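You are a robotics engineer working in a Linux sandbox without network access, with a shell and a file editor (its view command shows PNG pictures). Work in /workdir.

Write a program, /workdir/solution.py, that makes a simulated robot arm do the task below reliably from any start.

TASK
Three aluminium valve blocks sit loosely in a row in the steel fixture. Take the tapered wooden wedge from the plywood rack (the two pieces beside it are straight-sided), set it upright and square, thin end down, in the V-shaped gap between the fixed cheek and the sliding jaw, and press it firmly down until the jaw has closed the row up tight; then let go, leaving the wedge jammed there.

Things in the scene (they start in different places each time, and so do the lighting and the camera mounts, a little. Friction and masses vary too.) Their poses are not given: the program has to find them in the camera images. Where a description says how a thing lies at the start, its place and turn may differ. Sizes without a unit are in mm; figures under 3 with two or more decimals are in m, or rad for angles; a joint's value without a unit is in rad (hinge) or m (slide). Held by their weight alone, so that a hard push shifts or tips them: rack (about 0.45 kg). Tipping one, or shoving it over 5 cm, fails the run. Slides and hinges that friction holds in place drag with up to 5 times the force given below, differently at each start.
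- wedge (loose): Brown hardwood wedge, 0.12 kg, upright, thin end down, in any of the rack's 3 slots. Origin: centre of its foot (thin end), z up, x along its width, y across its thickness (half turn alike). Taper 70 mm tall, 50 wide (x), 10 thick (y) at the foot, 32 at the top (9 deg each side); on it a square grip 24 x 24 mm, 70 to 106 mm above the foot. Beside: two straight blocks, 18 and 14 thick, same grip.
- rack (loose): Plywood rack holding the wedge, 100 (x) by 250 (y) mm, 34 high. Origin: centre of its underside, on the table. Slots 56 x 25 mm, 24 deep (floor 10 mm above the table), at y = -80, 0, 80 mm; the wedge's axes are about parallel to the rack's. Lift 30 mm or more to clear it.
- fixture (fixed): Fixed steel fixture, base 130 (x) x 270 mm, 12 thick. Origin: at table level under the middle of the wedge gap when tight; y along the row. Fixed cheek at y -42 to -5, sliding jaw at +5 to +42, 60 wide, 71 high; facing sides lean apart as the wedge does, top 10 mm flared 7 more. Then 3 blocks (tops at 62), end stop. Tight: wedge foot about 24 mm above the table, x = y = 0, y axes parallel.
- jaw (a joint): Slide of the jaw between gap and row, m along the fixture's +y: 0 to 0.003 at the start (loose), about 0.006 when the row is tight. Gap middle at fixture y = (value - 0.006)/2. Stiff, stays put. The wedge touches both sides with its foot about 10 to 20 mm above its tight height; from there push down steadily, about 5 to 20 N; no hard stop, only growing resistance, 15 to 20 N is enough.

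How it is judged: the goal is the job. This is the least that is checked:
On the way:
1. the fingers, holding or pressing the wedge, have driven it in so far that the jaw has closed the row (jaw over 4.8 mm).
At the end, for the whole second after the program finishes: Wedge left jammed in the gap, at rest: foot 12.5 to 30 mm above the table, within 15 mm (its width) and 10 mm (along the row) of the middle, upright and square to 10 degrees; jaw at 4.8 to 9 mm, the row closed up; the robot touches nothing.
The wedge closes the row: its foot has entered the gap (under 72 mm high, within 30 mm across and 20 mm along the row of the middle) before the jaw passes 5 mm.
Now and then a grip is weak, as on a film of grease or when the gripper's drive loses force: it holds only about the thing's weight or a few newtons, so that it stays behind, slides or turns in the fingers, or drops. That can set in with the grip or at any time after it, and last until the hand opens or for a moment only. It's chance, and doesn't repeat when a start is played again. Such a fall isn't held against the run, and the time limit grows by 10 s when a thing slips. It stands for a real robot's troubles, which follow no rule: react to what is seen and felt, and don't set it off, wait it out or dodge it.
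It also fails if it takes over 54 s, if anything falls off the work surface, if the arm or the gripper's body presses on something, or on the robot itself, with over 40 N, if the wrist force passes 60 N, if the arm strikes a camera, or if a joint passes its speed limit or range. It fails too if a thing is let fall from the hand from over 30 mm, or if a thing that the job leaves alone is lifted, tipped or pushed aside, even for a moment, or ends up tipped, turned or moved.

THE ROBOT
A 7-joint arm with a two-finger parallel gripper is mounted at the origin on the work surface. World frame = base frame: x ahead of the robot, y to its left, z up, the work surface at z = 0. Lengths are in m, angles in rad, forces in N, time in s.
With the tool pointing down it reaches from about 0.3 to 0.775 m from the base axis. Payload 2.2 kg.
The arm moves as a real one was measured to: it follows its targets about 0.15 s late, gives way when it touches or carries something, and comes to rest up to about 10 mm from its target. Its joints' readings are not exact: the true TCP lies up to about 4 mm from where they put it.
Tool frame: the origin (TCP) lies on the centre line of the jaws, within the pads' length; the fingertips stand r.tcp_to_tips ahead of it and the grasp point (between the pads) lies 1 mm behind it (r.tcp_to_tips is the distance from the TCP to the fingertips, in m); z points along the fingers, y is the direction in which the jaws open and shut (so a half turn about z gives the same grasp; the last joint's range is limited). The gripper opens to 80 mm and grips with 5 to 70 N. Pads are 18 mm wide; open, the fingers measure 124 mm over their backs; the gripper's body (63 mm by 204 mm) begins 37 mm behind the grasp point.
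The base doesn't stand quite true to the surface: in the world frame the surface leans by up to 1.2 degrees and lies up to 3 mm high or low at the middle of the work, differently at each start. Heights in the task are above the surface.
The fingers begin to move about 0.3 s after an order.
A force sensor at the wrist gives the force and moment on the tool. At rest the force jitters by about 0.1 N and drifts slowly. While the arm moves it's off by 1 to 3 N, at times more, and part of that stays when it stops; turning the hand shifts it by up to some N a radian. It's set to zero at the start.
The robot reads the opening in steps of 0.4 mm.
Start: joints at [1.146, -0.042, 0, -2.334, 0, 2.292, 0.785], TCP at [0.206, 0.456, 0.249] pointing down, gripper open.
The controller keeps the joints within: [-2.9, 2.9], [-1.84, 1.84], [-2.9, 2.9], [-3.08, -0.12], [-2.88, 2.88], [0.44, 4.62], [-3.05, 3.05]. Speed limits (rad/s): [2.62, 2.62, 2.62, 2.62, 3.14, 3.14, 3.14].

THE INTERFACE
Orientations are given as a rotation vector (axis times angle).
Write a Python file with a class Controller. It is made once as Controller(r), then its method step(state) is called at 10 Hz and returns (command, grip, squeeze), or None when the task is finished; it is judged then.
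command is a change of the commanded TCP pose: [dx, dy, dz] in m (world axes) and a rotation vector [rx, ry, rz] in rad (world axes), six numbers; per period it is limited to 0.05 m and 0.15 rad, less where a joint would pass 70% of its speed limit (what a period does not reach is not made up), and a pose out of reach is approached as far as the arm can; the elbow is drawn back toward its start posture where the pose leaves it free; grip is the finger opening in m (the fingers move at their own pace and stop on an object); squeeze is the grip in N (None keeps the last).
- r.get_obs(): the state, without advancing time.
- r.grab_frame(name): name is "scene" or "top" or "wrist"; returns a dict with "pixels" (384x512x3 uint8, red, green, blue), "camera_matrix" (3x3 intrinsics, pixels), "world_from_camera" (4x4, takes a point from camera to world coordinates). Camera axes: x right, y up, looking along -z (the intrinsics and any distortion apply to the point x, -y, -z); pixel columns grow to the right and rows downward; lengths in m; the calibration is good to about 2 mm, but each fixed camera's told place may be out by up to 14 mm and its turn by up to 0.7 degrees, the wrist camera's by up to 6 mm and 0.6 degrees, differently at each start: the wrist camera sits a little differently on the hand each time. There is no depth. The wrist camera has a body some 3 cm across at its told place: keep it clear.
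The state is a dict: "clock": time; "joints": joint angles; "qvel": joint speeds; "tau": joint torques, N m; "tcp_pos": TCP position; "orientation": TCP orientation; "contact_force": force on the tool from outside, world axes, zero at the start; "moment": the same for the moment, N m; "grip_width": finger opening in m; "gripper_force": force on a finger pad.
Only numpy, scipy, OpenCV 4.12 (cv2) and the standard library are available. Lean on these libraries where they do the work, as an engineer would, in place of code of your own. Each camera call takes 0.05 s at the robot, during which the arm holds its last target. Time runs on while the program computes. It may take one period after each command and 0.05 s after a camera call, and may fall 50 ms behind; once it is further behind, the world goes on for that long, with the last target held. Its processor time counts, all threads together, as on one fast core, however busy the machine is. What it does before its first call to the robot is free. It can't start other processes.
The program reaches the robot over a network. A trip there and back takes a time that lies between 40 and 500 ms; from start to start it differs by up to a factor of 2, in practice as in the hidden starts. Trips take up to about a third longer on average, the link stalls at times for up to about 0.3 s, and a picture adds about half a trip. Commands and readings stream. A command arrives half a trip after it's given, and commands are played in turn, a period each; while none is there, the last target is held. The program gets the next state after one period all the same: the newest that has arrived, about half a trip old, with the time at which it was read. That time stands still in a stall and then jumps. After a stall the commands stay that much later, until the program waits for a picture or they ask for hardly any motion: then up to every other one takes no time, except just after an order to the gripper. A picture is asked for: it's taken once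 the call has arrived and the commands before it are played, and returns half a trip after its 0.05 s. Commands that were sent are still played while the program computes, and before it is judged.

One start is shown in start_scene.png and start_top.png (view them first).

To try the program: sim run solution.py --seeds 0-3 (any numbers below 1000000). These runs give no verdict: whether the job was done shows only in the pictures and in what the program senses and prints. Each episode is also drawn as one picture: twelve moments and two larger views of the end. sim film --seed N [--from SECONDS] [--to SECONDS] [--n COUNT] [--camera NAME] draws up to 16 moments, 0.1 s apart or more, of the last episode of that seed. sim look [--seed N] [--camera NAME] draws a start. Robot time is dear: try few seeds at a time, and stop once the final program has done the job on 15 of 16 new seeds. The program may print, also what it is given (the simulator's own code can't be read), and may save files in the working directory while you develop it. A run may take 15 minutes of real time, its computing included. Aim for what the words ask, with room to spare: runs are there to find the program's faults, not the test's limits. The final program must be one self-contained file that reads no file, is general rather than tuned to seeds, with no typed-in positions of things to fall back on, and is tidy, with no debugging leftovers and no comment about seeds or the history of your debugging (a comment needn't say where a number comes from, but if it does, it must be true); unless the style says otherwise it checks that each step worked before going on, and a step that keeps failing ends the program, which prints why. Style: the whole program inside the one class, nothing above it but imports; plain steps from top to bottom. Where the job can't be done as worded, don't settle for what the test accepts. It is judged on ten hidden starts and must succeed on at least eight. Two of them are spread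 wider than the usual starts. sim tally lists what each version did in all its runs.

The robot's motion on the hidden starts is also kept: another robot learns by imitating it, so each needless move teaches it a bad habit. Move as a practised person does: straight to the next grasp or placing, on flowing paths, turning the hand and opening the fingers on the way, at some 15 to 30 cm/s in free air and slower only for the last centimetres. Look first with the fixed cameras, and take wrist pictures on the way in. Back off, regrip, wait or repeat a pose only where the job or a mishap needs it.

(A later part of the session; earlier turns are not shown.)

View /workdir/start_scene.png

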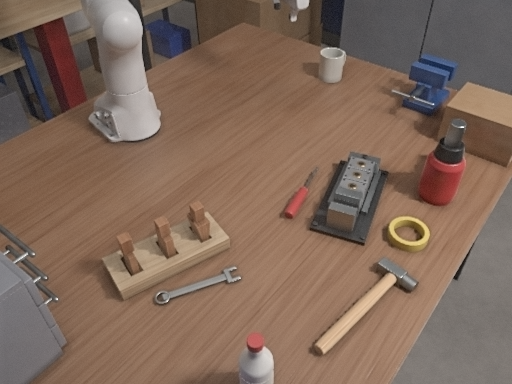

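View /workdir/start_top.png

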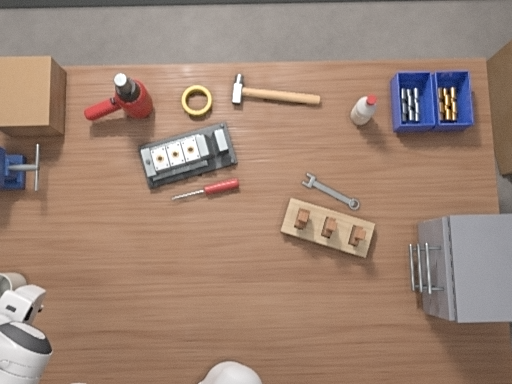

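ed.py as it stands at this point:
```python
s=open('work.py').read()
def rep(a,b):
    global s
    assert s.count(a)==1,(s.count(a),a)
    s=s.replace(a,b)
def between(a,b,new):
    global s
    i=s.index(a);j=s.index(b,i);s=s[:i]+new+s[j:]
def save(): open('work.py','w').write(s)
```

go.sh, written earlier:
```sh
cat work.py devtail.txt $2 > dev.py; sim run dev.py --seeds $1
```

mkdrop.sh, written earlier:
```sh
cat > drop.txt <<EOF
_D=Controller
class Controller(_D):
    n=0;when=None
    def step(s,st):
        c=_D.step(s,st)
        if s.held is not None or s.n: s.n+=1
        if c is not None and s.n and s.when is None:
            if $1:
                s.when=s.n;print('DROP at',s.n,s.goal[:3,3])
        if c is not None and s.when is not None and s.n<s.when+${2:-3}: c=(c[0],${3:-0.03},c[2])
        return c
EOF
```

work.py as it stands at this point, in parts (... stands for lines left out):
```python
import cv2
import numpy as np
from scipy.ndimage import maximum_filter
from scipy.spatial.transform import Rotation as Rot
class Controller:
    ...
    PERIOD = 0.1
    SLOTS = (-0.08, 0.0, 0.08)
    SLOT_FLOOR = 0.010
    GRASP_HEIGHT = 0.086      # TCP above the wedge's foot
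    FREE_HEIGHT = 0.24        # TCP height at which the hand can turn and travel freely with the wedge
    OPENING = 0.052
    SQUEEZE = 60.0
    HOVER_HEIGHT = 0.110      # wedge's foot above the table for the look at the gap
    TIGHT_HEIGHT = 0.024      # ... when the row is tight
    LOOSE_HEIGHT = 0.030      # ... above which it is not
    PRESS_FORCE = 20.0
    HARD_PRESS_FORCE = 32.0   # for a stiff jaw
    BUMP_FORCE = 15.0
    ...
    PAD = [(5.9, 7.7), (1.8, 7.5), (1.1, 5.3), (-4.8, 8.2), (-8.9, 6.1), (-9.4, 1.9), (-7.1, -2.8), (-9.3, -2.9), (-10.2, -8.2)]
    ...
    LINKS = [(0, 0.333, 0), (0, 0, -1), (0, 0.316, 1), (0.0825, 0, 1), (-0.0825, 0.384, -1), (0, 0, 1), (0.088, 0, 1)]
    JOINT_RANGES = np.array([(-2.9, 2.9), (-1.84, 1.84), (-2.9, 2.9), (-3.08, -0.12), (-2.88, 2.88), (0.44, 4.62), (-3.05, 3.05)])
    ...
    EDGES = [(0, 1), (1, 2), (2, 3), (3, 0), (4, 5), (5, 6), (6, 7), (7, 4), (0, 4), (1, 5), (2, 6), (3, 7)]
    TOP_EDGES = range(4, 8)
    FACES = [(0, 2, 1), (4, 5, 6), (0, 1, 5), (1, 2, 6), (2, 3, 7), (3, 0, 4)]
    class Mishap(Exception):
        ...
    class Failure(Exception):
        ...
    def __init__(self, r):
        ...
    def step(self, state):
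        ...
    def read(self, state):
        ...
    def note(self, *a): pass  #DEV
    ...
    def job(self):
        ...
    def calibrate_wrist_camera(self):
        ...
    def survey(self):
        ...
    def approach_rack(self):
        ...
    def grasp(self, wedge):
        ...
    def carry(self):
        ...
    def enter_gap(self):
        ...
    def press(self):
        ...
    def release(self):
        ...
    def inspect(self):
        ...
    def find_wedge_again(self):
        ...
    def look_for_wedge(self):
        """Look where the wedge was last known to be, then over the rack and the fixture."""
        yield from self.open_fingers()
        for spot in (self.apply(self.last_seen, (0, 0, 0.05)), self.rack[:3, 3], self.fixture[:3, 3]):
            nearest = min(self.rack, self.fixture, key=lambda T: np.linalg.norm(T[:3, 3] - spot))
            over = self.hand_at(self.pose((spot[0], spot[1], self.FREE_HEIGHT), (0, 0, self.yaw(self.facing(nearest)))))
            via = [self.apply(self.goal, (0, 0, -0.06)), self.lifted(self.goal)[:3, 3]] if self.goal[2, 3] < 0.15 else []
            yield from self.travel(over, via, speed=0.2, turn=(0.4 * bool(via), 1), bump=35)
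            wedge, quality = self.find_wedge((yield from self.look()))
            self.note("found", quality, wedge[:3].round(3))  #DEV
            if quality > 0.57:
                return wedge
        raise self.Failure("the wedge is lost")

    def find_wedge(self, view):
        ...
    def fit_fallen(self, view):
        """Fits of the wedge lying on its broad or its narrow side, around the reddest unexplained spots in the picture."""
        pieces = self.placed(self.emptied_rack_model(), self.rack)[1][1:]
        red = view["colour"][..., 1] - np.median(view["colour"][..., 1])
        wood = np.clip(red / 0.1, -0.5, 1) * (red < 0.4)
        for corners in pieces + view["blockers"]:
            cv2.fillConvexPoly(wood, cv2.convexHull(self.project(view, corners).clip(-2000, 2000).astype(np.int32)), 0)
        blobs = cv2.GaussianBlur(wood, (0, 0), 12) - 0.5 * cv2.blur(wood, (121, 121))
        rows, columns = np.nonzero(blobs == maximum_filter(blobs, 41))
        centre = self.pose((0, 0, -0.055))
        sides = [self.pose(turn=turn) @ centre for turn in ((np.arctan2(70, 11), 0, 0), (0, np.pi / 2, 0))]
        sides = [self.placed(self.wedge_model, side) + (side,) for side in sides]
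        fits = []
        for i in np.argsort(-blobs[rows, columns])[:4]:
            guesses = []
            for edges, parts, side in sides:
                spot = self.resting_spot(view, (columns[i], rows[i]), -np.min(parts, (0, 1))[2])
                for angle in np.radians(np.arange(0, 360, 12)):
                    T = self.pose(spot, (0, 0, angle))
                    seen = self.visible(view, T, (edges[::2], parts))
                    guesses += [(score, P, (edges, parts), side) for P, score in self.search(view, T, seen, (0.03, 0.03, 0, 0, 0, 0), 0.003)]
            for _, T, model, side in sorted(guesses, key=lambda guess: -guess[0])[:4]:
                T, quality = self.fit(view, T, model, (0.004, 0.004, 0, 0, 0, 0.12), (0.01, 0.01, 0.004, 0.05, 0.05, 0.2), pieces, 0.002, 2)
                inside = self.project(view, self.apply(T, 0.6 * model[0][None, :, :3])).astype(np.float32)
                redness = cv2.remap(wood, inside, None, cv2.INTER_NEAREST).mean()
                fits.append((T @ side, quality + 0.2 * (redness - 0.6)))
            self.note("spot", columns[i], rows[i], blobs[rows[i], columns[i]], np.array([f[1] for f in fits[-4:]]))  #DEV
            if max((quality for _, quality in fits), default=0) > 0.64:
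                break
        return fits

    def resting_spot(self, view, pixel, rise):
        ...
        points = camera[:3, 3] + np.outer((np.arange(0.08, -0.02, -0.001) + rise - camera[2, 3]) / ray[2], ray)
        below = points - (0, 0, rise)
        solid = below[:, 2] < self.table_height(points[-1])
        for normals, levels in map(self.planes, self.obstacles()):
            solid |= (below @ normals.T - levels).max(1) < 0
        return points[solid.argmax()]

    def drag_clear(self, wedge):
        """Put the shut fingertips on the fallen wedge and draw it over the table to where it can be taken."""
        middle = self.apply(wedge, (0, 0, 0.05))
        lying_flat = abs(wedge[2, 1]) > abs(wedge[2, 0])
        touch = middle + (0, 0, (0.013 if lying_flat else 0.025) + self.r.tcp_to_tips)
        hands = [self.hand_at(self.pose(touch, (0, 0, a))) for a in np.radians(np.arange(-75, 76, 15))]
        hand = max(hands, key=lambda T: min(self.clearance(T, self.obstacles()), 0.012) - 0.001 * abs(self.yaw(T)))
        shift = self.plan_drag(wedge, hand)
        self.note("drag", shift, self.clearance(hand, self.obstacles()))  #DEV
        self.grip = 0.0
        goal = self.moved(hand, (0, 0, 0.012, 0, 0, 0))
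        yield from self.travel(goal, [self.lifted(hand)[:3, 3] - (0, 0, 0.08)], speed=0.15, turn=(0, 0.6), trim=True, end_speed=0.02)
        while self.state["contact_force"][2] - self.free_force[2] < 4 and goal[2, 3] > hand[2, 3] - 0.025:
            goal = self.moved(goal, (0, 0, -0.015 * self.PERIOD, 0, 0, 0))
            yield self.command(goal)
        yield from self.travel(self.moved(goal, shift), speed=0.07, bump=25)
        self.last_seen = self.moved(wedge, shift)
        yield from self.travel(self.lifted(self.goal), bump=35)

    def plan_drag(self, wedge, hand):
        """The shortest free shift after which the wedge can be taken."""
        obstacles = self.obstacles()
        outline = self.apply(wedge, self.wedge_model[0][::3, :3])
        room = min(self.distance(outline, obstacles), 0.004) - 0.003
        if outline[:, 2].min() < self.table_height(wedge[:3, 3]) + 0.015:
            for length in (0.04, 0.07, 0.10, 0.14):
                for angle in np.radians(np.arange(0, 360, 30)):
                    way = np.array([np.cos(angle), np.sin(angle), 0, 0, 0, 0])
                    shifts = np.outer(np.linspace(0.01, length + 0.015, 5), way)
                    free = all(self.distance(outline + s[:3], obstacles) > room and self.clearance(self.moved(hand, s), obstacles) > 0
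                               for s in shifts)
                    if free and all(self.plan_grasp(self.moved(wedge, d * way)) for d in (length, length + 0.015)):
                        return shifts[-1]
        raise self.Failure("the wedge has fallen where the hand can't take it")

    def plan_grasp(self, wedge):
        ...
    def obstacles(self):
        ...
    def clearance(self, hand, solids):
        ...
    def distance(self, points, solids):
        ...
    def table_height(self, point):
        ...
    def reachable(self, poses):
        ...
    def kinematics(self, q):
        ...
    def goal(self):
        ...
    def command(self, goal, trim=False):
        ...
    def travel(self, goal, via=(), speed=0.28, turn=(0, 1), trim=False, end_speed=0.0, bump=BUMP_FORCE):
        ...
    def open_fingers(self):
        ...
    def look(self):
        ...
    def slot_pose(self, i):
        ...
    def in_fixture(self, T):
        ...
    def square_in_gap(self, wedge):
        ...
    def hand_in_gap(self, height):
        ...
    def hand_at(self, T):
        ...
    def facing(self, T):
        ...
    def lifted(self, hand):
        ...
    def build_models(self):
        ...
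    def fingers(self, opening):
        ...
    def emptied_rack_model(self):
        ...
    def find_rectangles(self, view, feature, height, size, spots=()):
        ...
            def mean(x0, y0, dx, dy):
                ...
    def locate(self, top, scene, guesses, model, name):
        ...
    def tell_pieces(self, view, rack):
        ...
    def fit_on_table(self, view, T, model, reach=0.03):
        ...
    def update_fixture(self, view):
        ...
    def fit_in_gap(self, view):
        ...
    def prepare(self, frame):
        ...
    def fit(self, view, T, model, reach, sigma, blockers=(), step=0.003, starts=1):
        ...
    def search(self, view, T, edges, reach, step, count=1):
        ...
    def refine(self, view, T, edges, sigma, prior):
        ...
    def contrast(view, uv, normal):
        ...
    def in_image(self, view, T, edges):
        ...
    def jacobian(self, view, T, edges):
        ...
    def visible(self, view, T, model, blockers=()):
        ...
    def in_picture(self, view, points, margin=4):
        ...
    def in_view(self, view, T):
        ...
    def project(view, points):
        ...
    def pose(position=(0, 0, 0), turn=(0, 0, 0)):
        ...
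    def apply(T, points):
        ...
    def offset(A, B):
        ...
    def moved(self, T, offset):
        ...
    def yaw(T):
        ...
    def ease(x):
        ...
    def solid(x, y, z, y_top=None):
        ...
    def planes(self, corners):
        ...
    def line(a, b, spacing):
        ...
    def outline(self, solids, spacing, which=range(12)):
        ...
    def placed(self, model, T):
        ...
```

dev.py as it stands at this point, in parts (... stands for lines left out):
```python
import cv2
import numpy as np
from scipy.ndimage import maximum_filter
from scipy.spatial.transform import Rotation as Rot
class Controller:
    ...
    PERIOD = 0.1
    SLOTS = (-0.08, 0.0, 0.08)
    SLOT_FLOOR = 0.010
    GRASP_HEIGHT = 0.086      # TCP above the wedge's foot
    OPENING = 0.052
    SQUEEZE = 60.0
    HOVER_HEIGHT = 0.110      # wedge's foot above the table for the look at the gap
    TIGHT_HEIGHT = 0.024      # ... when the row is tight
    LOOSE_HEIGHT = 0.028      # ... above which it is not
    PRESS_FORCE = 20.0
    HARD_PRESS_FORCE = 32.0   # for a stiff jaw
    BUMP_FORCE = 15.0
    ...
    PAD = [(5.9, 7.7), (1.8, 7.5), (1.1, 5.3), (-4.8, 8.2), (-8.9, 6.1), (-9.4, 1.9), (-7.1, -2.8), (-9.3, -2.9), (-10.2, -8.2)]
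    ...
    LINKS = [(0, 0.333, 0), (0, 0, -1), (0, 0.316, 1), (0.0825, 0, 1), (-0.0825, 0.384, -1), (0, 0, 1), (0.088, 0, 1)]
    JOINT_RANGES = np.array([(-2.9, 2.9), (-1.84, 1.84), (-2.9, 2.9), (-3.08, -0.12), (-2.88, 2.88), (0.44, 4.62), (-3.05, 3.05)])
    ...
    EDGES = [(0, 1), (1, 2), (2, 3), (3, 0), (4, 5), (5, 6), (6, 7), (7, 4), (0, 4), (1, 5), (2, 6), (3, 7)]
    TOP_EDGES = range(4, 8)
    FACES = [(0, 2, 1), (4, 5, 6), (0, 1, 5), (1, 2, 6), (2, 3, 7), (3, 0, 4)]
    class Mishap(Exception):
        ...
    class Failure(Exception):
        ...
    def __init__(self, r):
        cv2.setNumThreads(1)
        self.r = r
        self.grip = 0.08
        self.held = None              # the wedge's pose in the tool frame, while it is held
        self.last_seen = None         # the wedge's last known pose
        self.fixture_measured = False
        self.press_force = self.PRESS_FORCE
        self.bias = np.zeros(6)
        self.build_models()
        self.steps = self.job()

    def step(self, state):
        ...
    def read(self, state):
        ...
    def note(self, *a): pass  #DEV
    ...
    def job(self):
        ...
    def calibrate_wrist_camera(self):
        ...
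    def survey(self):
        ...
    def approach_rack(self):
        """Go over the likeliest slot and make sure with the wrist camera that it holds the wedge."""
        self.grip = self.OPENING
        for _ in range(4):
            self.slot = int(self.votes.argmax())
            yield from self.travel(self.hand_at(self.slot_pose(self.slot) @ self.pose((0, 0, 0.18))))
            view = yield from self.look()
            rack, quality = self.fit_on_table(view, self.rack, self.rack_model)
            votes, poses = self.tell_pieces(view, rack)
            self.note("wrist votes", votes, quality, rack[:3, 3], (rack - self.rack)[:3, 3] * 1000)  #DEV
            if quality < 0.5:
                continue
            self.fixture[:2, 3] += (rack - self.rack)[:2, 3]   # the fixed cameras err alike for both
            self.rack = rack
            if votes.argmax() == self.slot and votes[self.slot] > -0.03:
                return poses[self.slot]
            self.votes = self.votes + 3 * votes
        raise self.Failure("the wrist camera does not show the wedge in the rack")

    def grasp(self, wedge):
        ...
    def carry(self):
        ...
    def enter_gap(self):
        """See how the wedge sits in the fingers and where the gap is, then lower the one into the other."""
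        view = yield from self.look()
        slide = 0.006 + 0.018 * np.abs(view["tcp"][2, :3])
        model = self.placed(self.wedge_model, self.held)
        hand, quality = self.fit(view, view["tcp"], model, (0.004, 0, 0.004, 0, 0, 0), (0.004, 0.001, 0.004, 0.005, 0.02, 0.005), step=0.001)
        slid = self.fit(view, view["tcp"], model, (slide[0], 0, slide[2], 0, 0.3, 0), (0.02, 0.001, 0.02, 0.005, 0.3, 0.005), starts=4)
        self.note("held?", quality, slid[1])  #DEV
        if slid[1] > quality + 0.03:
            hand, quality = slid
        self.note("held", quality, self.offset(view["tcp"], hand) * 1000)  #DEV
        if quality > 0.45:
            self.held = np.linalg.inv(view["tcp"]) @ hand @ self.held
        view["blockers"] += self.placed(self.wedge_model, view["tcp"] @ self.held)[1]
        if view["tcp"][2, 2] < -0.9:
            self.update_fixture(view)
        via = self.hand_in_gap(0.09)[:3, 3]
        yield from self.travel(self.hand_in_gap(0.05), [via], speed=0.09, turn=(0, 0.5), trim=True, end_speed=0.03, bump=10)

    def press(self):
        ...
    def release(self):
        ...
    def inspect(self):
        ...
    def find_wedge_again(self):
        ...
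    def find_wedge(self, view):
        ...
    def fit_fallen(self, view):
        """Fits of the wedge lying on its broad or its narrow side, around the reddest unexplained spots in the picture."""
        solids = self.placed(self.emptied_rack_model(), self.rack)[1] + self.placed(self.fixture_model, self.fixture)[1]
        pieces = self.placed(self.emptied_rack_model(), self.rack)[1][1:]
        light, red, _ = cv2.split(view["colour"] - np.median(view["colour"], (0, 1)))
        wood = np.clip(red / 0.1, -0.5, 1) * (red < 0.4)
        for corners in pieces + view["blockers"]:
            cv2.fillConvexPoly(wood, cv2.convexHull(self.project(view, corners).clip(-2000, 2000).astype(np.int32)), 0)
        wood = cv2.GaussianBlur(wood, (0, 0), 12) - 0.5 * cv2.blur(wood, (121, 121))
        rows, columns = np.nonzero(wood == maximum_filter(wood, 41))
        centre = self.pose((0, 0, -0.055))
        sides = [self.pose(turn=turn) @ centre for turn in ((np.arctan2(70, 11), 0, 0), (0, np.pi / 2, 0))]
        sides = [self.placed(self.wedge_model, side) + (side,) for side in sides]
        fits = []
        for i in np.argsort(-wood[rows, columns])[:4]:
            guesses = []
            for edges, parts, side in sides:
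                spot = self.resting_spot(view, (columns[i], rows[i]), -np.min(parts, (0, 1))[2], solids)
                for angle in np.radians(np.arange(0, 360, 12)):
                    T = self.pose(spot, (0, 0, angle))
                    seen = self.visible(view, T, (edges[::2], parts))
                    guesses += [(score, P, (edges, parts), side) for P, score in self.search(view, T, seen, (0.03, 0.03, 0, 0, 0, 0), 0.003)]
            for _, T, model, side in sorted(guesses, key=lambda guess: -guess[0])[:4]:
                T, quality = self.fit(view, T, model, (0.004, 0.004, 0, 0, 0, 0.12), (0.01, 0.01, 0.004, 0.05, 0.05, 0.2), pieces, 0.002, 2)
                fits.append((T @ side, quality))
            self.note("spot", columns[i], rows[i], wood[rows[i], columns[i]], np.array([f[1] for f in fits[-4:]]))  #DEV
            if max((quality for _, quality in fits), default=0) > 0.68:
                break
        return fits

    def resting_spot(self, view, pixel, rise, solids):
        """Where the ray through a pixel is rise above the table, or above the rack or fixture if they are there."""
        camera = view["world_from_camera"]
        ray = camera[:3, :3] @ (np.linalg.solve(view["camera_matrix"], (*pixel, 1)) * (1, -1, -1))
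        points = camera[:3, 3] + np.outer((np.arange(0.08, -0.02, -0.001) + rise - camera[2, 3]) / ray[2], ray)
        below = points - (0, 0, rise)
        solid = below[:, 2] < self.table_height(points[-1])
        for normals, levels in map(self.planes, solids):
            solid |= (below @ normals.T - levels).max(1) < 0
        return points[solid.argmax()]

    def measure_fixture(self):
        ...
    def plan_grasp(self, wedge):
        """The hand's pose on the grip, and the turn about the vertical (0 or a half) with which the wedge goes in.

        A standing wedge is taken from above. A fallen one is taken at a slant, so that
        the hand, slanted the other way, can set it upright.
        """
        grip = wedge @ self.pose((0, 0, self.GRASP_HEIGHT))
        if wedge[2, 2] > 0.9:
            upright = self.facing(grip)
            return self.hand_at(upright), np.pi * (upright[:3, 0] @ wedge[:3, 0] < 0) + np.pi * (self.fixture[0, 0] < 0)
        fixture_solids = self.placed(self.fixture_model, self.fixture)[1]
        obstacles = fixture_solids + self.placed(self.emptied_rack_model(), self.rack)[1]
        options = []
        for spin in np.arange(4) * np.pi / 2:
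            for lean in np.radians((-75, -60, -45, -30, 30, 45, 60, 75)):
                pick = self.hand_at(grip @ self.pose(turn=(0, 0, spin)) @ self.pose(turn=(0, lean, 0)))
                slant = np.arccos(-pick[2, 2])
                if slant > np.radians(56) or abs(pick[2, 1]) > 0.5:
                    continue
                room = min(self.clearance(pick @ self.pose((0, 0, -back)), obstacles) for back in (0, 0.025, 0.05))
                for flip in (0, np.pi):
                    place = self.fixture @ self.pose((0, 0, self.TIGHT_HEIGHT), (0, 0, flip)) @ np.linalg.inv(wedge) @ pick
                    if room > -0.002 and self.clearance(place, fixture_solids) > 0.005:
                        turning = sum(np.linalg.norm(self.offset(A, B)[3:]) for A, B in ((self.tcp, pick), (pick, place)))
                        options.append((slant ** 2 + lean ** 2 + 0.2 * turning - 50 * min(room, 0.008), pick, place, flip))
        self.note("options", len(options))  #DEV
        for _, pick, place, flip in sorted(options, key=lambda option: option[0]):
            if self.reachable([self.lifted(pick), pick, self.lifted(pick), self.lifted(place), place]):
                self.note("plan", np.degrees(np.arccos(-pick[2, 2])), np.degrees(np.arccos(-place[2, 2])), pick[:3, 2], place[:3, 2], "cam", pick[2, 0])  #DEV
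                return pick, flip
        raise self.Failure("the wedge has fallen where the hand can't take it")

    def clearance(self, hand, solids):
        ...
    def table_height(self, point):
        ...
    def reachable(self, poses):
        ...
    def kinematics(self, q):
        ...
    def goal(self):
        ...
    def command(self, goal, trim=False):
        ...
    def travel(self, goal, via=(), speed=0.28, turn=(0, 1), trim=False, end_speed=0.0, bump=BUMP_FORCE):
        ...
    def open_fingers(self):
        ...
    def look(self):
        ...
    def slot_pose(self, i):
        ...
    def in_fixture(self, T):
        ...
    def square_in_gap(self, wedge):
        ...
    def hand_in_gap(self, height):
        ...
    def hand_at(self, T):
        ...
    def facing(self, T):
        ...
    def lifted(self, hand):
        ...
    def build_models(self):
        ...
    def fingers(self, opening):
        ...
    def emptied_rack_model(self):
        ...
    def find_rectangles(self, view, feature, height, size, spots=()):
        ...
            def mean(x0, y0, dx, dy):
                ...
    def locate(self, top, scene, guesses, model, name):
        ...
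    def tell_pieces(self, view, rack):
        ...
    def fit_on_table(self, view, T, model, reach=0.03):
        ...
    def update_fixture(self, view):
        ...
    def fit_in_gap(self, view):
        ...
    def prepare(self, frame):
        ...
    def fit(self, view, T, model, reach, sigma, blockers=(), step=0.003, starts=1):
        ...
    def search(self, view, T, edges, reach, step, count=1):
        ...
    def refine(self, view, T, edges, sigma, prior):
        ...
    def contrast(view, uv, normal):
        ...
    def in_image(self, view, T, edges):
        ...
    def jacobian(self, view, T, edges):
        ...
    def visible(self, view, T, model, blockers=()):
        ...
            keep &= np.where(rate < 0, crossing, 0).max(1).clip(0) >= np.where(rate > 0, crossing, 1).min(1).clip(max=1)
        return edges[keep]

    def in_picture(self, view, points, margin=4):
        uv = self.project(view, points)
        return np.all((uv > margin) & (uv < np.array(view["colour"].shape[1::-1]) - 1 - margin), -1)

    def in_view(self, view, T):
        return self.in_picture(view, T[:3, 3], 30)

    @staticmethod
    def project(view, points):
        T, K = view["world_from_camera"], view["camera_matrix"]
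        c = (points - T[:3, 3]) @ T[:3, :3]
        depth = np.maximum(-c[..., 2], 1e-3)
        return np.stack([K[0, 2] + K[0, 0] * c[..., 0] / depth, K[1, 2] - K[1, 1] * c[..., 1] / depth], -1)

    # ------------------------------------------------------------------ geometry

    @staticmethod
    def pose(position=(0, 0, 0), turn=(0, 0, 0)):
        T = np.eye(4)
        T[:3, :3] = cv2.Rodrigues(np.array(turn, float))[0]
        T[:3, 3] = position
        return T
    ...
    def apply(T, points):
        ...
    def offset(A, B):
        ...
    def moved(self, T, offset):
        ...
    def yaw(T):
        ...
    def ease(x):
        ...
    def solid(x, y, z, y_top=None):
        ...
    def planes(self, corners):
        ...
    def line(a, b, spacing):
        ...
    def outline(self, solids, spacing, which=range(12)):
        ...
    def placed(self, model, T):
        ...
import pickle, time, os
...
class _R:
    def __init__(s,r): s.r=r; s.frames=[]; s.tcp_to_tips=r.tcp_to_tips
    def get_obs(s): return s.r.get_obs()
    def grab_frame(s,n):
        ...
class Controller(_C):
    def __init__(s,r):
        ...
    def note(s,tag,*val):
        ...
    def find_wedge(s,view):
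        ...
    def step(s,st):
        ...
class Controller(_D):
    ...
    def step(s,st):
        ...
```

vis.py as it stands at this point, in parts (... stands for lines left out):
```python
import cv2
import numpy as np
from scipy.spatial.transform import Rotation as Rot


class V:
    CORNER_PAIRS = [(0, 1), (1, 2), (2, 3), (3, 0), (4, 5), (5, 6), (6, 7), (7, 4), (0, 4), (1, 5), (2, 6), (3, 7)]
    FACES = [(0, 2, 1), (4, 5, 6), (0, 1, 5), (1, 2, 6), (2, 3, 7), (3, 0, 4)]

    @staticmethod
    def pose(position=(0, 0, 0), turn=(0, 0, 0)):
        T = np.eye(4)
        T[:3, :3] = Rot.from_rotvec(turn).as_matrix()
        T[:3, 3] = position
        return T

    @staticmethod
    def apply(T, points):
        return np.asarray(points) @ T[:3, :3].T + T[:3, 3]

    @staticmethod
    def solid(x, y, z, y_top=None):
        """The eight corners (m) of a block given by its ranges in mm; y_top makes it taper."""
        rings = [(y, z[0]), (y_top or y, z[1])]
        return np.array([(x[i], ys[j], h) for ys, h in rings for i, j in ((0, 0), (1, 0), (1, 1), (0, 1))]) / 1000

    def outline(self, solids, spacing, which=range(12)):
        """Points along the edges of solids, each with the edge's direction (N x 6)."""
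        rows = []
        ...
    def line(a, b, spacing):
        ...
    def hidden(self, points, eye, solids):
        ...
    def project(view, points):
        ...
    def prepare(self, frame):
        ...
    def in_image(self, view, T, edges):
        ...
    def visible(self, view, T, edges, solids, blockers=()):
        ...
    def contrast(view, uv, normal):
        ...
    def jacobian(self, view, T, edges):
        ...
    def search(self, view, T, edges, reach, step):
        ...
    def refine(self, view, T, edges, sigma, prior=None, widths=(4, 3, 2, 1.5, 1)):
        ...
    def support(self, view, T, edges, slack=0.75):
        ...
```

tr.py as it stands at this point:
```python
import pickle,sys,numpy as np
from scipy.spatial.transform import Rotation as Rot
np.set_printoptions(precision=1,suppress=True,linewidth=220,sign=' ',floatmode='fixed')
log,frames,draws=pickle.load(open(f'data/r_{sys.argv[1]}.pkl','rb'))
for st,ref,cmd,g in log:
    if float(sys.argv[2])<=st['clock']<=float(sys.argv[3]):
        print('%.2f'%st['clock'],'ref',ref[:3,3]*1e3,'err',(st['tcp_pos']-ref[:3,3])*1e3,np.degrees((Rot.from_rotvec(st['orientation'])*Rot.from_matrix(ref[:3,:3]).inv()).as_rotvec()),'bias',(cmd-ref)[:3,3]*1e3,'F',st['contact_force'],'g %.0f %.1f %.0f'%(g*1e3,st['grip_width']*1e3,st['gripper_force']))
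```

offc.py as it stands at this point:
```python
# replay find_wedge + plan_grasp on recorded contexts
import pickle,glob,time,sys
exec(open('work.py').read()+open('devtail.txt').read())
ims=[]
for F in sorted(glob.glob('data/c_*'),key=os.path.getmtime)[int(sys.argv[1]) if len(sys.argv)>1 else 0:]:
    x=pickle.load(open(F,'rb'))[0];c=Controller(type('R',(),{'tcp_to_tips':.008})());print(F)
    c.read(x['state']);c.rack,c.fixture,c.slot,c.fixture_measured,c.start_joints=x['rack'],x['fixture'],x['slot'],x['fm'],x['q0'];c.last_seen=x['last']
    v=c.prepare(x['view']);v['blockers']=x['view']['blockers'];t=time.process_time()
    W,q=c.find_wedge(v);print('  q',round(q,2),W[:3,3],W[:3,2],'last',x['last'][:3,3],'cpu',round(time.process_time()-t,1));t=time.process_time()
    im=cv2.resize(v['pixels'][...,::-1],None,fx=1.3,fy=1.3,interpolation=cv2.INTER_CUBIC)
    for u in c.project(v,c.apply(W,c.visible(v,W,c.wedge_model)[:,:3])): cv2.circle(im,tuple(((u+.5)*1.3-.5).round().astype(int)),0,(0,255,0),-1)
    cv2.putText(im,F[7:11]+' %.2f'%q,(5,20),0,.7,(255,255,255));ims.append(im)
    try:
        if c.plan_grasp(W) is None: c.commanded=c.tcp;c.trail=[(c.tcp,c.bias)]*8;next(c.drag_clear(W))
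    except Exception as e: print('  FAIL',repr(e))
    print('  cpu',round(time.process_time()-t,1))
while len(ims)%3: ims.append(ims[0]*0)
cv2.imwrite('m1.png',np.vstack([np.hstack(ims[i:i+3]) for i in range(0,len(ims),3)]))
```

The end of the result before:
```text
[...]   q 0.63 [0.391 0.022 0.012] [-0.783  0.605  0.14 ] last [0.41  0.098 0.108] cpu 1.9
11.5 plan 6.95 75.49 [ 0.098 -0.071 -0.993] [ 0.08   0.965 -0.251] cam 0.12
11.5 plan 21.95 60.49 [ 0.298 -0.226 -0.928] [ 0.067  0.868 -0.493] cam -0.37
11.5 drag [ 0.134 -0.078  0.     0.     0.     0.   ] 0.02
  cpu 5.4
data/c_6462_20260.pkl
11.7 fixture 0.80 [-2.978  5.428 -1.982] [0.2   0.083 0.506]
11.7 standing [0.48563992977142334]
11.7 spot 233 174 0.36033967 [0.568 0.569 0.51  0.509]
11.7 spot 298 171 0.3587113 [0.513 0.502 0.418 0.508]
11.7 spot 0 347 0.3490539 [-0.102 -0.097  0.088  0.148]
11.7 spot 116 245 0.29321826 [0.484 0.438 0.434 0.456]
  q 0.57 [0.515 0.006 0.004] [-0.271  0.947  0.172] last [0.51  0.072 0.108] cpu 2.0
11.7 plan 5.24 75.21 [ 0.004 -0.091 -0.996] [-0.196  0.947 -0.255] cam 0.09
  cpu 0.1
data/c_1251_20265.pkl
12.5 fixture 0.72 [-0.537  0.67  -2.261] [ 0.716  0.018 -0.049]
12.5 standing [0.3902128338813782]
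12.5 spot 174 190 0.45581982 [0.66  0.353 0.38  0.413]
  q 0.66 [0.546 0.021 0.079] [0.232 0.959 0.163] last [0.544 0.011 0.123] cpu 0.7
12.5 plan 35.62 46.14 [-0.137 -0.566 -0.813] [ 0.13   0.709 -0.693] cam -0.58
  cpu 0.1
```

```bash
cd /workdir; python3 - <<'E'
from ed import *
rep("(redness - 0.6)","(redness - 0.35)")
rep("np.argsort(-blobs[rows, columns])[:4]","np.argsort(-blobs[rows, columns])[:6]")
rep("default=0) > 0.64:","default=0) > 0.62:")
rep('''            wedge, quality = self.find_wedge((yield from self.look()))
''','''            view = yield from self.look()
            wedge, quality = self.find_wedge(view)
''')
rep('''            if quality > 0.57:
                return wedge''','''            if quality > 0.57:
                self.clutter = self.find_clutter(view, wedge)
                return wedge''')
rep('''        for corners in pieces + view["blockers"]:
            cv2.fillConvexPoly(wood, cv2.convexHull(self.project(view, corners).clip(-2000, 2000).astype(np.int32)), 0)
''','''        wood *= ~self.covered(view, pieces)
''')
rep('''        camera = view["world_from_camera"]
        ray = camera[:3, :3] @ (np.linalg.solve(view["camera_matrix"], (*pixel, 1)) * (1, -1, -1))
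        points = camera[:3, 3] + np.outer((np.arange(0.08, -0.02, -0.001) + rise - camera[2, 3]) / ray[2], ray)
''','''        points = self.back_project(view, np.array([pixel]), np.arange(0.08, -0.02, -0.001) + rise)
''')
rep('''    def drag_clear(''','''    def find_clutter(self, view, wedge):
        """Places on the table where something else lies: whatever is unexplained and not of the table's colour."""
        tint = view["colour"][..., 1:] - np.median(view["colour"][..., 1:], (0, 1))
        known = self.covered(view, self.obstacles() + self.placed(self.wedge_model, wedge)[1], margin=6)
        pixels = 3 * np.argwhere(((np.linalg.norm(tint, axis=2) > 0.2) & ~known)[::3, ::3])[:, ::-1]
        return KDTree(self.back_project(view, pixels, 0.01)[:, :2])

    def hits_clutter(self, points):
        return np.any(self.clutter.query(points[points[:, 2] < 0.03, :2], distance_upper_bound=0.01)[0] < 0.005)

    def drag_clear(''')
rep('''                    free = all(self.distance(outline + s[:3], obstacles) > room and self.clearance(self.moved(hand, s), obstacles) > 0
                               for s in shifts)''','''                    free = not self.hits_clutter(outline + shifts[-1, :3]) and all(
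                        self.distance(outline + s[:3], obstacles) > room and self.clearance(self.moved(hand, s), obstacles) > 0 for s in shifts)''')
rep('''                room = min(self.clearance(pick @''','''                if self.hits_clutter(self.apply(pick, self.hand_points)):
                    continue
                room = min(self.clearance(pick @''')
rep('''    def in_view(self''','''    def covered(self, view, solids, margin=0):
        """Mask of the pixels taken up by the solids and the hand."""
        mask = np.zeros(view["colour"].shape[:2], np.uint8)
        for corners in solids + view["blockers"]:
            cv2.fillConvexPoly(mask, cv2.convexHull(self.project(view, corners).clip(-2000, 2000).astype(np.int32)), 1)
        return maximum_filter(mask, 2 * margin + 1) > 0

    def in_view(self''')
rep('''    # ------------------------------------------------------------------ geometry
''','''    @staticmethod
    def back_project(view, pixels, height):
        T, K = view["world_from_camera"], view["camera_matrix"]
        rays = np.c_[pixels, np.ones(len(pixels))] @ np.linalg.inv(K).T * (1, -1, -1) @ T[:3, :3].T
        return T[:3, 3] + rays * ((height - T[2, 3]) / rays[:, 2])[:, None]

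    # ------------------------------------------------------------------ geometry
''')
rep("from scipy.spatial.transform","from scipy.spatial import KDTree\nfrom scipy.spatial.transform")
rep('''        self.fixture_measured = False
''','''        self.clutter = KDTree(np.empty((0, 2)))
        self.fixture_measured = False
''')
save()
s=open('/workdir/offc.py').read()
s=s.replace("    cv2.putText","""    c.clutter=c.find_clutter(v,W)
    for u in c.project(v,np.c_[c.clutter.data,np.full(c.clutter.n,.01)]): cv2.circle(im,tuple((u*1.3).astype(int)),1,(255,0,0),-1)
    cv2.putText""")
open('/workdir/offc.py','w').write(s)
E
python3 offc.py | grep -v spot
```

View /workdir/m1.png

```text
data/c_2771_20217.pkl
12.1 fixture 0.73 [-0.399  0.598 -1.417] [0.    0.127 0.058]
12.1 standing [0.4651772677898407]
  q 0.69 [0.62  0.02  0.005] [0.951 0.279 0.135] last [0.626 0.092 0.116] cpu 1.0
12.1 plan 22.32 60.05 [-0.356 -0.132 -0.925] [-0.174  0.849 -0.499] cam -0.38
12.1 plan 22.32 60.05 [-0.356 -0.132 -0.925] [-0.174  0.849 -0.499] cam -0.38
12.1 drag [-0.    -0.085  0.     0.     0.     0.   ] 0.01
  cpu 0.7
data/c_3493_20224.pkl
11.5 fixture 0.77 [-0.484  0.425  0.203] [ 0.166  0.079 -0.077]
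11.5 standing [0.45034024119377136]
  q 0.68 [0.391 0.022 0.012] [-0.783  0.605  0.14 ] last [0.41  0.098 0.108] cpu 0.9
11.5 plan 6.95 75.49 [ 0.098 -0.071 -0.993] [ 0.08   0.965 -0.251] cam 0.12
11.5 plan 21.95 60.49 [ 0.298 -0.226 -0.928] [ 0.067  0.868 -0.493] cam -0.37
11.5 drag [ 0.134 -0.078  0.     0.     0.     0.   ] 0.02
  cpu 4.9
data/c_6462_20260.pkl
11.7 fixture 0.80 [-2.978  5.428 -1.982] [0.2   0.083 0.506]
11.7 standing [0.48563992977142334]
  q 0.62 [0.515 0.006 0.004] [-0.271  0.947  0.172] last [0.51  0.072 0.108] cpu 3.6
11.7 plan 5.24 75.21 [ 0.004 -0.091 -0.996] [-0.196  0.947 -0.255] cam 0.09
  cpu 0.2
data/c_1251_20265.pkl
12.5 fixture 0.72 [-0.537  0.67  -2.261] [ 0.716  0.018 -0.049]
12.5 standing [0.3902128338813782]
  q 0.71 [0.546 0.021 0.079] [0.232 0.959 0.163] last [0.544 0.011 0.123] cpu 1.1
12.5 plan 35.62 46.14 [-0.137 -0.566 -0.813] [ 0.13   0.709 -0.693] cam -0.58
  cpu 0.2
```

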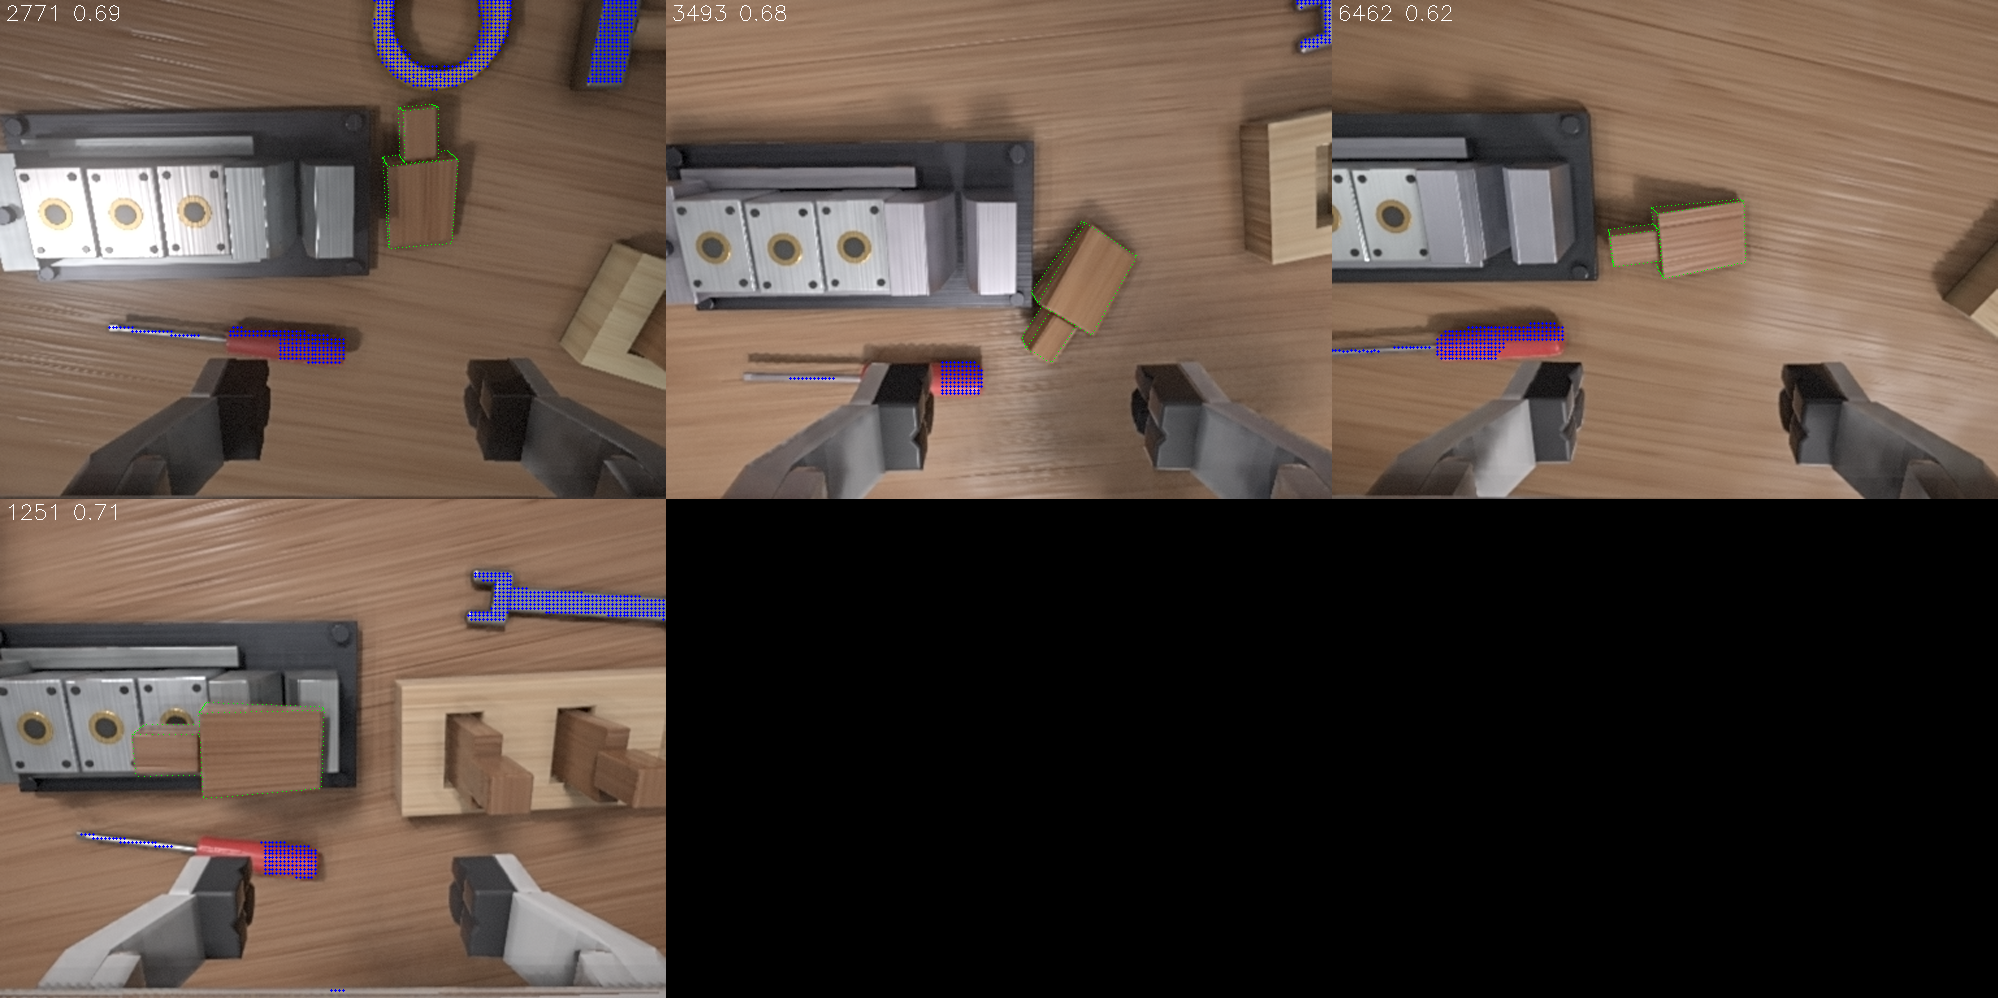

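```bash
cd /workdir; F='grep -vE " (mount|look|held\?|rack|votes|spot) |0.0 fixture|drawn|printed"'
(bash go.sh 6 drop.txt; bash go.sh 9 drop.txt
bash mkdrop.sh "s.n>0" 7; bash go.sh 10 drop.txt
bash mkdrop.sh "s.n>3" 3; bash go.sh 11 drop.txt
bash mkdrop.sh "s.fixture_measured and s.goal[2,3]<0.185" 3; bash go.sh 13 drop.txt
cat > weak.txt <<'E'
_D=Controller
class Controller(_D):
    n=0
    def step(s,st):
        c=_D.step(s,st)
        if s.n==0 and s.grip==0: s.n=1
        if s.n==1 and s.grip>0: s.n=2
        if c is not None and s.n==1: c=(c[0],c[1],5.0)
        return c
E
bash go.sh 12 weak.txt) | eval $F
```

```text
seed 6: ran (44.2 s, 3.13 s of it while the program computed)
  peaks (forces smoothed over 0.04 s; joint_speed as a share of its limit): {'wrist_N': 28.39, 'joint_speed': 0.5}
    7.4 grasped 0.02 33.25 [ 0.287 -1.932 -0.358]
    DROP at 10 [ 0.414 -0.022  0.198]
    9.8 held 0.38 [  -2.828    0.129   10.603  -13.004 -241.997    2.635]
    9.8 fixture 0.74 [ 4.338 -2.295  3.976] [ 0.111  0.793 -0.167]
    Mishap: the wedge slipped out of the fingers
    11.2 fixture 0.73 [-0.495  0.786 -0.418] [ 0.452  0.176 -0.118]
    11.2 standing [0.4538743793964386]
    11.2 found 0.46987256 [[-0.011  0.024 -1.     0.472]  [ 0.005 -1.    -0.024  0.088]  [-1.    -0.005  0.01   0.025]]
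    15.2 standing [0.28996527194976807, 0.3124431371688843, 0.3223334550857544, 0.29826584458351135, 0.32933440804481506]
    15.2 found 0.4769864 [[-0.01  -0.214 -0.977  0.44 ]  [ 0.    -0.977  0.214  0.036]  [-1.     0.002  0.01   0.028]]
    19.1 fixture 0.75 [ 0.154 -0.138  0.247] [ 0.13  -0.111  0.013]
    19.1 standing [0.49204131960868835]
    19.1 found 0.63761824 [[-0.05  -0.987 -0.151  0.287]  [ 0.016 -0.152  0.988  0.133]  [-0.999  0.047  0.023  0.027]]
    19.1 plan 43.74 45.92 [ 0.072 -0.688 -0.722] [-0.715  0.069 -0.696] cam -0.69
    19.1 plan 43.74 45.92 [ 0.072 -0.688 -0.722] [-0.715  0.069 -0.696] cam -0.69
    26.3 grasped 0.02 30.30 [ 0.189  3.485 -1.846]
    31.9 held 0.39 [  3.936  -0.353 -12.89    2.321  29.376   0.336]
    Mishap: the hand ran into something
    35.1 held 0.40 [  1.481   0.303 -21.453   4.845  55.391   1.103]
    Mishap: the hand ran into something
    38.4 held 0.33 [1.824 0.002 0.487 0.263 5.374 0.517]
    Mishap: the hand ran into something
    41.6 held 0.39 [  2.746  -0.13  -18.417   2.577  30.785   0.533]
    Mishap: the hand ran into something
    Giving up: the wedge is still not seated after five tries
    key 3493
1 run
seed 9: ran (52.43 s, 2.48 s of it while the program computed)
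  peaks (forces smoothed over 0.04 s; joint_speed as a share of its limit): {'wrist_N': 21.98, 'joint_speed': 0.56}
    7.8 grasped 0.02 59.87 [ 0.869  0.074 -1.964]
    DROP at 15 [ 0.612 -0.042  0.217]
    10.7 held 0.41 [ -7.29   -1.548  -6.577 -49.527 242.745   1.239]
    10.7 fixture 0.72 [ 1.409  0.464 -3.767] [0.068 0.251 0.507]
    Mishap: the wedge slipped out of the fingers
    12.0 fixture 0.71 [-0.698 -0.037 -1.4  ] [-0.214  0.264 -0.118]
    12.0 standing [0.4698981046676636]
    12.0 found 0.6285868 [[-0.004 -0.181  0.983  0.633]  [-0.016  0.983  0.181  0.062]  [-1.    -0.015 -0.007  0.022]]
    12.0 plan 15.41 74.47 [-0.258 -0.062 -0.964] [ 0.945  0.188 -0.268] cam 0.27
    12.0 plan 15.41 74.47 [-0.258 -0.062 -0.964] [ 0.945  0.188 -0.268] cam 0.27
    12.0 drag [-0.028 -0.048  0.     0.     0.     0.   ] 0.01
    21.2 fixture 0.71 [-0.369  1.121  0.356] [-0.046 -0.12   0.076]
    21.2 standing [0.3196521997451782]
    21.2 found 0.6809458 [[-0.309 -0.118  0.944  0.638]  [ 0.951 -0.035  0.307  0.024]  [-0.003  0.992  0.123  0.005]]
    21.2 plan 7.93 74.89 [-0.13  -0.046 -0.99 ] [-0.192  0.946 -0.261] cam -0.14
    21.2 plan 7.93 74.89 [-0.13  -0.046 -0.99 ] [-0.192  0.946 -0.261] cam -0.14
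    21.2 drag [-0.    -0.085  0.     0.     0.     0.   ] 0.02
    31.8 fixture 0.77 [-0.839  0.294 -0.429] [ 0.088  0.076 -0.097]
    31.8 standing [0.27113965153694153, 0.2656570076942444, 0.2533445954322815, 0.26675698161125183, 0.2685941457748413, 0.33581578731536865]
    31.8 found 0.6543906 [[ 0.327 -0.149  0.933  0.645]  [ 0.945  0.068 -0.32  -0.019]  [-0.016  0.987  0.163  0.002]]
    31.8 plan 5.70 75.01 [-0.098  0.017 -0.995] [ 0.186 -0.948 -0.259] cam -0.10
    31.8 plan 5.70 75.01 [-0.098  0.017 -0.995] [ 0.186 -0.948 -0.259] cam -0.10
    37.4 grasped 0.02 59.90 [-0.105 -0.427 -1.226]
    42.5 held 0.67 [  0.096  -0.257  -2.773 -14.316  -2.064   0.364]
       press n=22 [(63.2, 1.9), (50.5, 0.5), (44.3, 1.1), (35.9, 1.6), (27.9, 1.6), (25.1, 8.3), (24.7, 15.8), (24.5, 21.2)] end [ 0.334 -5.269 24.478] [-3.366 -0.678 21.217]
    50.9 fixture 0.74 [ 1.326 -1.169  0.994] [ 0.134 -0.064 -0.008]
    50.9 inspect 0.62 [-0.853  0.086 22.424] [ 0.346 -1.186 -0.041]
    The wedge is jammed in the gap.
    key 2771
1 run
seed 10: ran (28.4 s, 1.87 s of it while the program computed)
  peaks (forces smoothed over 0.04 s; joint_speed as a share of its limit): {'wrist_N': 25.39, 'joint_speed': 0.35}
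    9.2 grasped 0.02 59.70 [ 0.881  0.363 -1.845]
    DROP at 1 [ 0.568 -0.421  0.099]
    Mishap: the wedge slipped out of the fingers
    12.8 standing [0.5887768864631653, 0.6019062399864197, 0.6145640015602112, 0.6050572991371155, 0.48515015840530396]
    12.8 found 0.61 [[ 0.962  0.274  0.01   0.568]  [-0.274  0.962 -0.013 -0.422]  [-0.013  0.01   1.     0.011]]
    17.0 grasped 0.02 59.38 [3.578 1.649 0.331]
    20.9 held 0.73 [-1.08   0.025 -2.733 -5.073 -4.341 -1.393]
    20.9 fixture 0.78 [ 0.842 -1.101  2.535] [0.638 0.381 0.091]
       press n=22 [(68.5, 0.0), (54.2, 0.2), (46.4, 0.4), (39.5, 3.8), (31.3, 4.1), (26.9, 8.3), (24.0, 14.1), (22.4, 20.8)] end [ 2.345 -1.907 22.446] [-4.934 -1.471 20.792]
    26.8 fixture 0.80 [-0.49   0.119 -0.425] [ 0.248  0.046 -0.185]
    26.8 inspect 0.70 [ 6.976 -0.107 22.202] [-0.8   -2.929 -0.123]
    The wedge is jammed in the gap.
    key 1643
1 run
seed 11: ran (44.98 s, 3.56 s of it while the program computed)
  peaks (forces smoothed over 0.04 s; joint_speed as a share of its limit): {'wrist_N': 22.98, 'joint_speed': 0.7}
    7.4 grasped 0.02 59.74 [-0.158 -1.911 -1.114]
    DROP at 4 [ 0.416 -0.134  0.127]
    Mishap: the wedge slipped out of the fingers
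    10.6 standing [0.34705764055252075, 0.329668253660202, 0.29973170161247253, 0.29395654797554016, 0.3054707646369934]
    10.6 found 0.67669296 [[ 0.022  0.059 -0.998  0.352]  [ 0.001 -0.998 -0.059 -0.138]  [-1.    -0.    -0.022  0.024]]
    12.9 fixture 0.78 [ 1.258  3.337 -5.044] [-0.502 -0.488 -0.258]
    12.9 plan 31.27 59.38 [ 0.518  0.031 -0.855] [-0.815  0.276 -0.509] cam 0.52
    12.9 plan 31.27 59.38 [ 0.518  0.031 -0.855] [-0.815  0.276 -0.509] cam 0.52
    12.9 drag [-0.    -0.155  0.     0.     0.     0.   ] 0.05
    25.9 standing [0.3178441524505615, 0.307388573884964, 0.3571971356868744, 0.33296310901641846, 0.31657731533050537]
    25.9 found 0.6815417 [[ 0.012  0.074 -0.997  0.356]  [-0.022 -0.997 -0.074 -0.294]  [-1.     0.022 -0.01   0.021]]
    25.9 plan 30.59 59.38 [ 0.509  0.018 -0.861] [-0.815  0.276 -0.509] cam 0.51
    25.9 plan 30.59 59.38 [ 0.509  0.018 -0.861] [-0.815  0.276 -0.509] cam 0.51
    31.3 grasped 0.02 60.03 [ 0.386 -1.167  1.874]
    36.5 held 0.83 [ 0.062 -0.21  -2.24  -0.361  4.434 -0.09 ]
       press n=21 [(71.2, -0.1), (56.4, 0.1), (49.5, -0.3), (43.1, 3.1), (35.5, 3.6), (27.9, 4.8), (27.0, 15.6)] end [-1.906  1.163 26.884] [-2.152  0.246 20.593]
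    43.4 fixture 0.80 [-0.497  0.214 -0.758] [ 0.288 -0.336 -0.08 ]
    43.4 inspect 0.66 [-0.038  0.218 25.608] [-0.227  1.245  0.186]
    The wedge is jammed in the gap.
    key 1252
1 run
seed 13: ran (23.93 s, 0.73 s of it while the program computed)
  peaks (forces smoothed over 0.04 s; joint_speed as a share of its limit): {'wrist_N': 32.32, 'joint_speed': 0.39}
    8.5 grasped 0.02 59.31 [ 1.279  1.817 -1.779]
    11.6 held 0.74 [-2.07  -0.153 -3.337  2.768  1.711  0.27 ]
    11.6 fixture 0.79 [-2.393 -0.475 -0.511] [0.294 0.159 0.218]
    DROP at 29 [0.521 0.157 0.182]
    Mishap: the wedge slipped out of the fingers
       press n=4 [(73.8, 0.9), (55.7, 3.7)] end [-2.739 -4.171 55.677] [0.353 1.103 3.681]
    15.8 fixture 0.77 [0.538 0.201 0.572] [ 0.357 -0.119 -0.117]
    15.8 standing [0.6749377846717834]
    15.8 found 0.67 [[ 0.985  0.174 -0.012  0.516]  [-0.175  0.985 -0.015  0.159]  [ 0.009  0.017  1.     0.02 ]]
    18.7 grasped 0.02 59.98 [ 0.132 -1.297 -2.925]
       press n=11 [(20.0, 1.4), (20.0, 1.8), (19.9, 8.1), (19.6, 17.8)] end [-2.03   1.831 19.557] [-5.86  -1.401 21.362]
    22.4 fixture 0.80 [-0.691 -0.268 -0.757] [-0.183  0.229  0.032]
    22.4 inspect 0.61 [-1.349  0.332 25.037] [-0.314  0.038  0.107]
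    The wedge is jammed in the gap.
    key 5463
1 run
seed 12: ran (20.02 s, 0.53 s of it while the program computed)
  peaks (forces smoothed over 0.04 s; joint_speed as a share of its limit): {'wrist_N': 27.6, 'joint_speed': 0.31}
    8.9 grasped 0.02 4.99 [ 1.703  0.896 -1.928]
    12.0 held 0.74 [-1.526  0.157 -2.415 19.83  64.794  1.041]
    12.0 fixture 0.79 [ 0.258  5.779 -0.202] [ 0.481 -0.974  0.193]
       press n=27 [(73.4, -0.3), (54.9, -0.8), (47.5, 0.2), (38.3, 1.9), (32.4, 2.1), (23.6, 2.6), (22.0, 10.8), (14.9, 10.2), (12.8, 16.7)] end [ 3.593 -0.295 12.696] [-4.18  -0.136 20.779]
    18.5 fixture 0.80 [ 0.195 -0.398 -0.538] [-0.116 -0.268  0.047]
    18.5 inspect 0.69 [ 1.419  0.131 21.659] [-0.517  0.048  0.357]
    The wedge is jammed in the gap.
    key 0170
1 run
```

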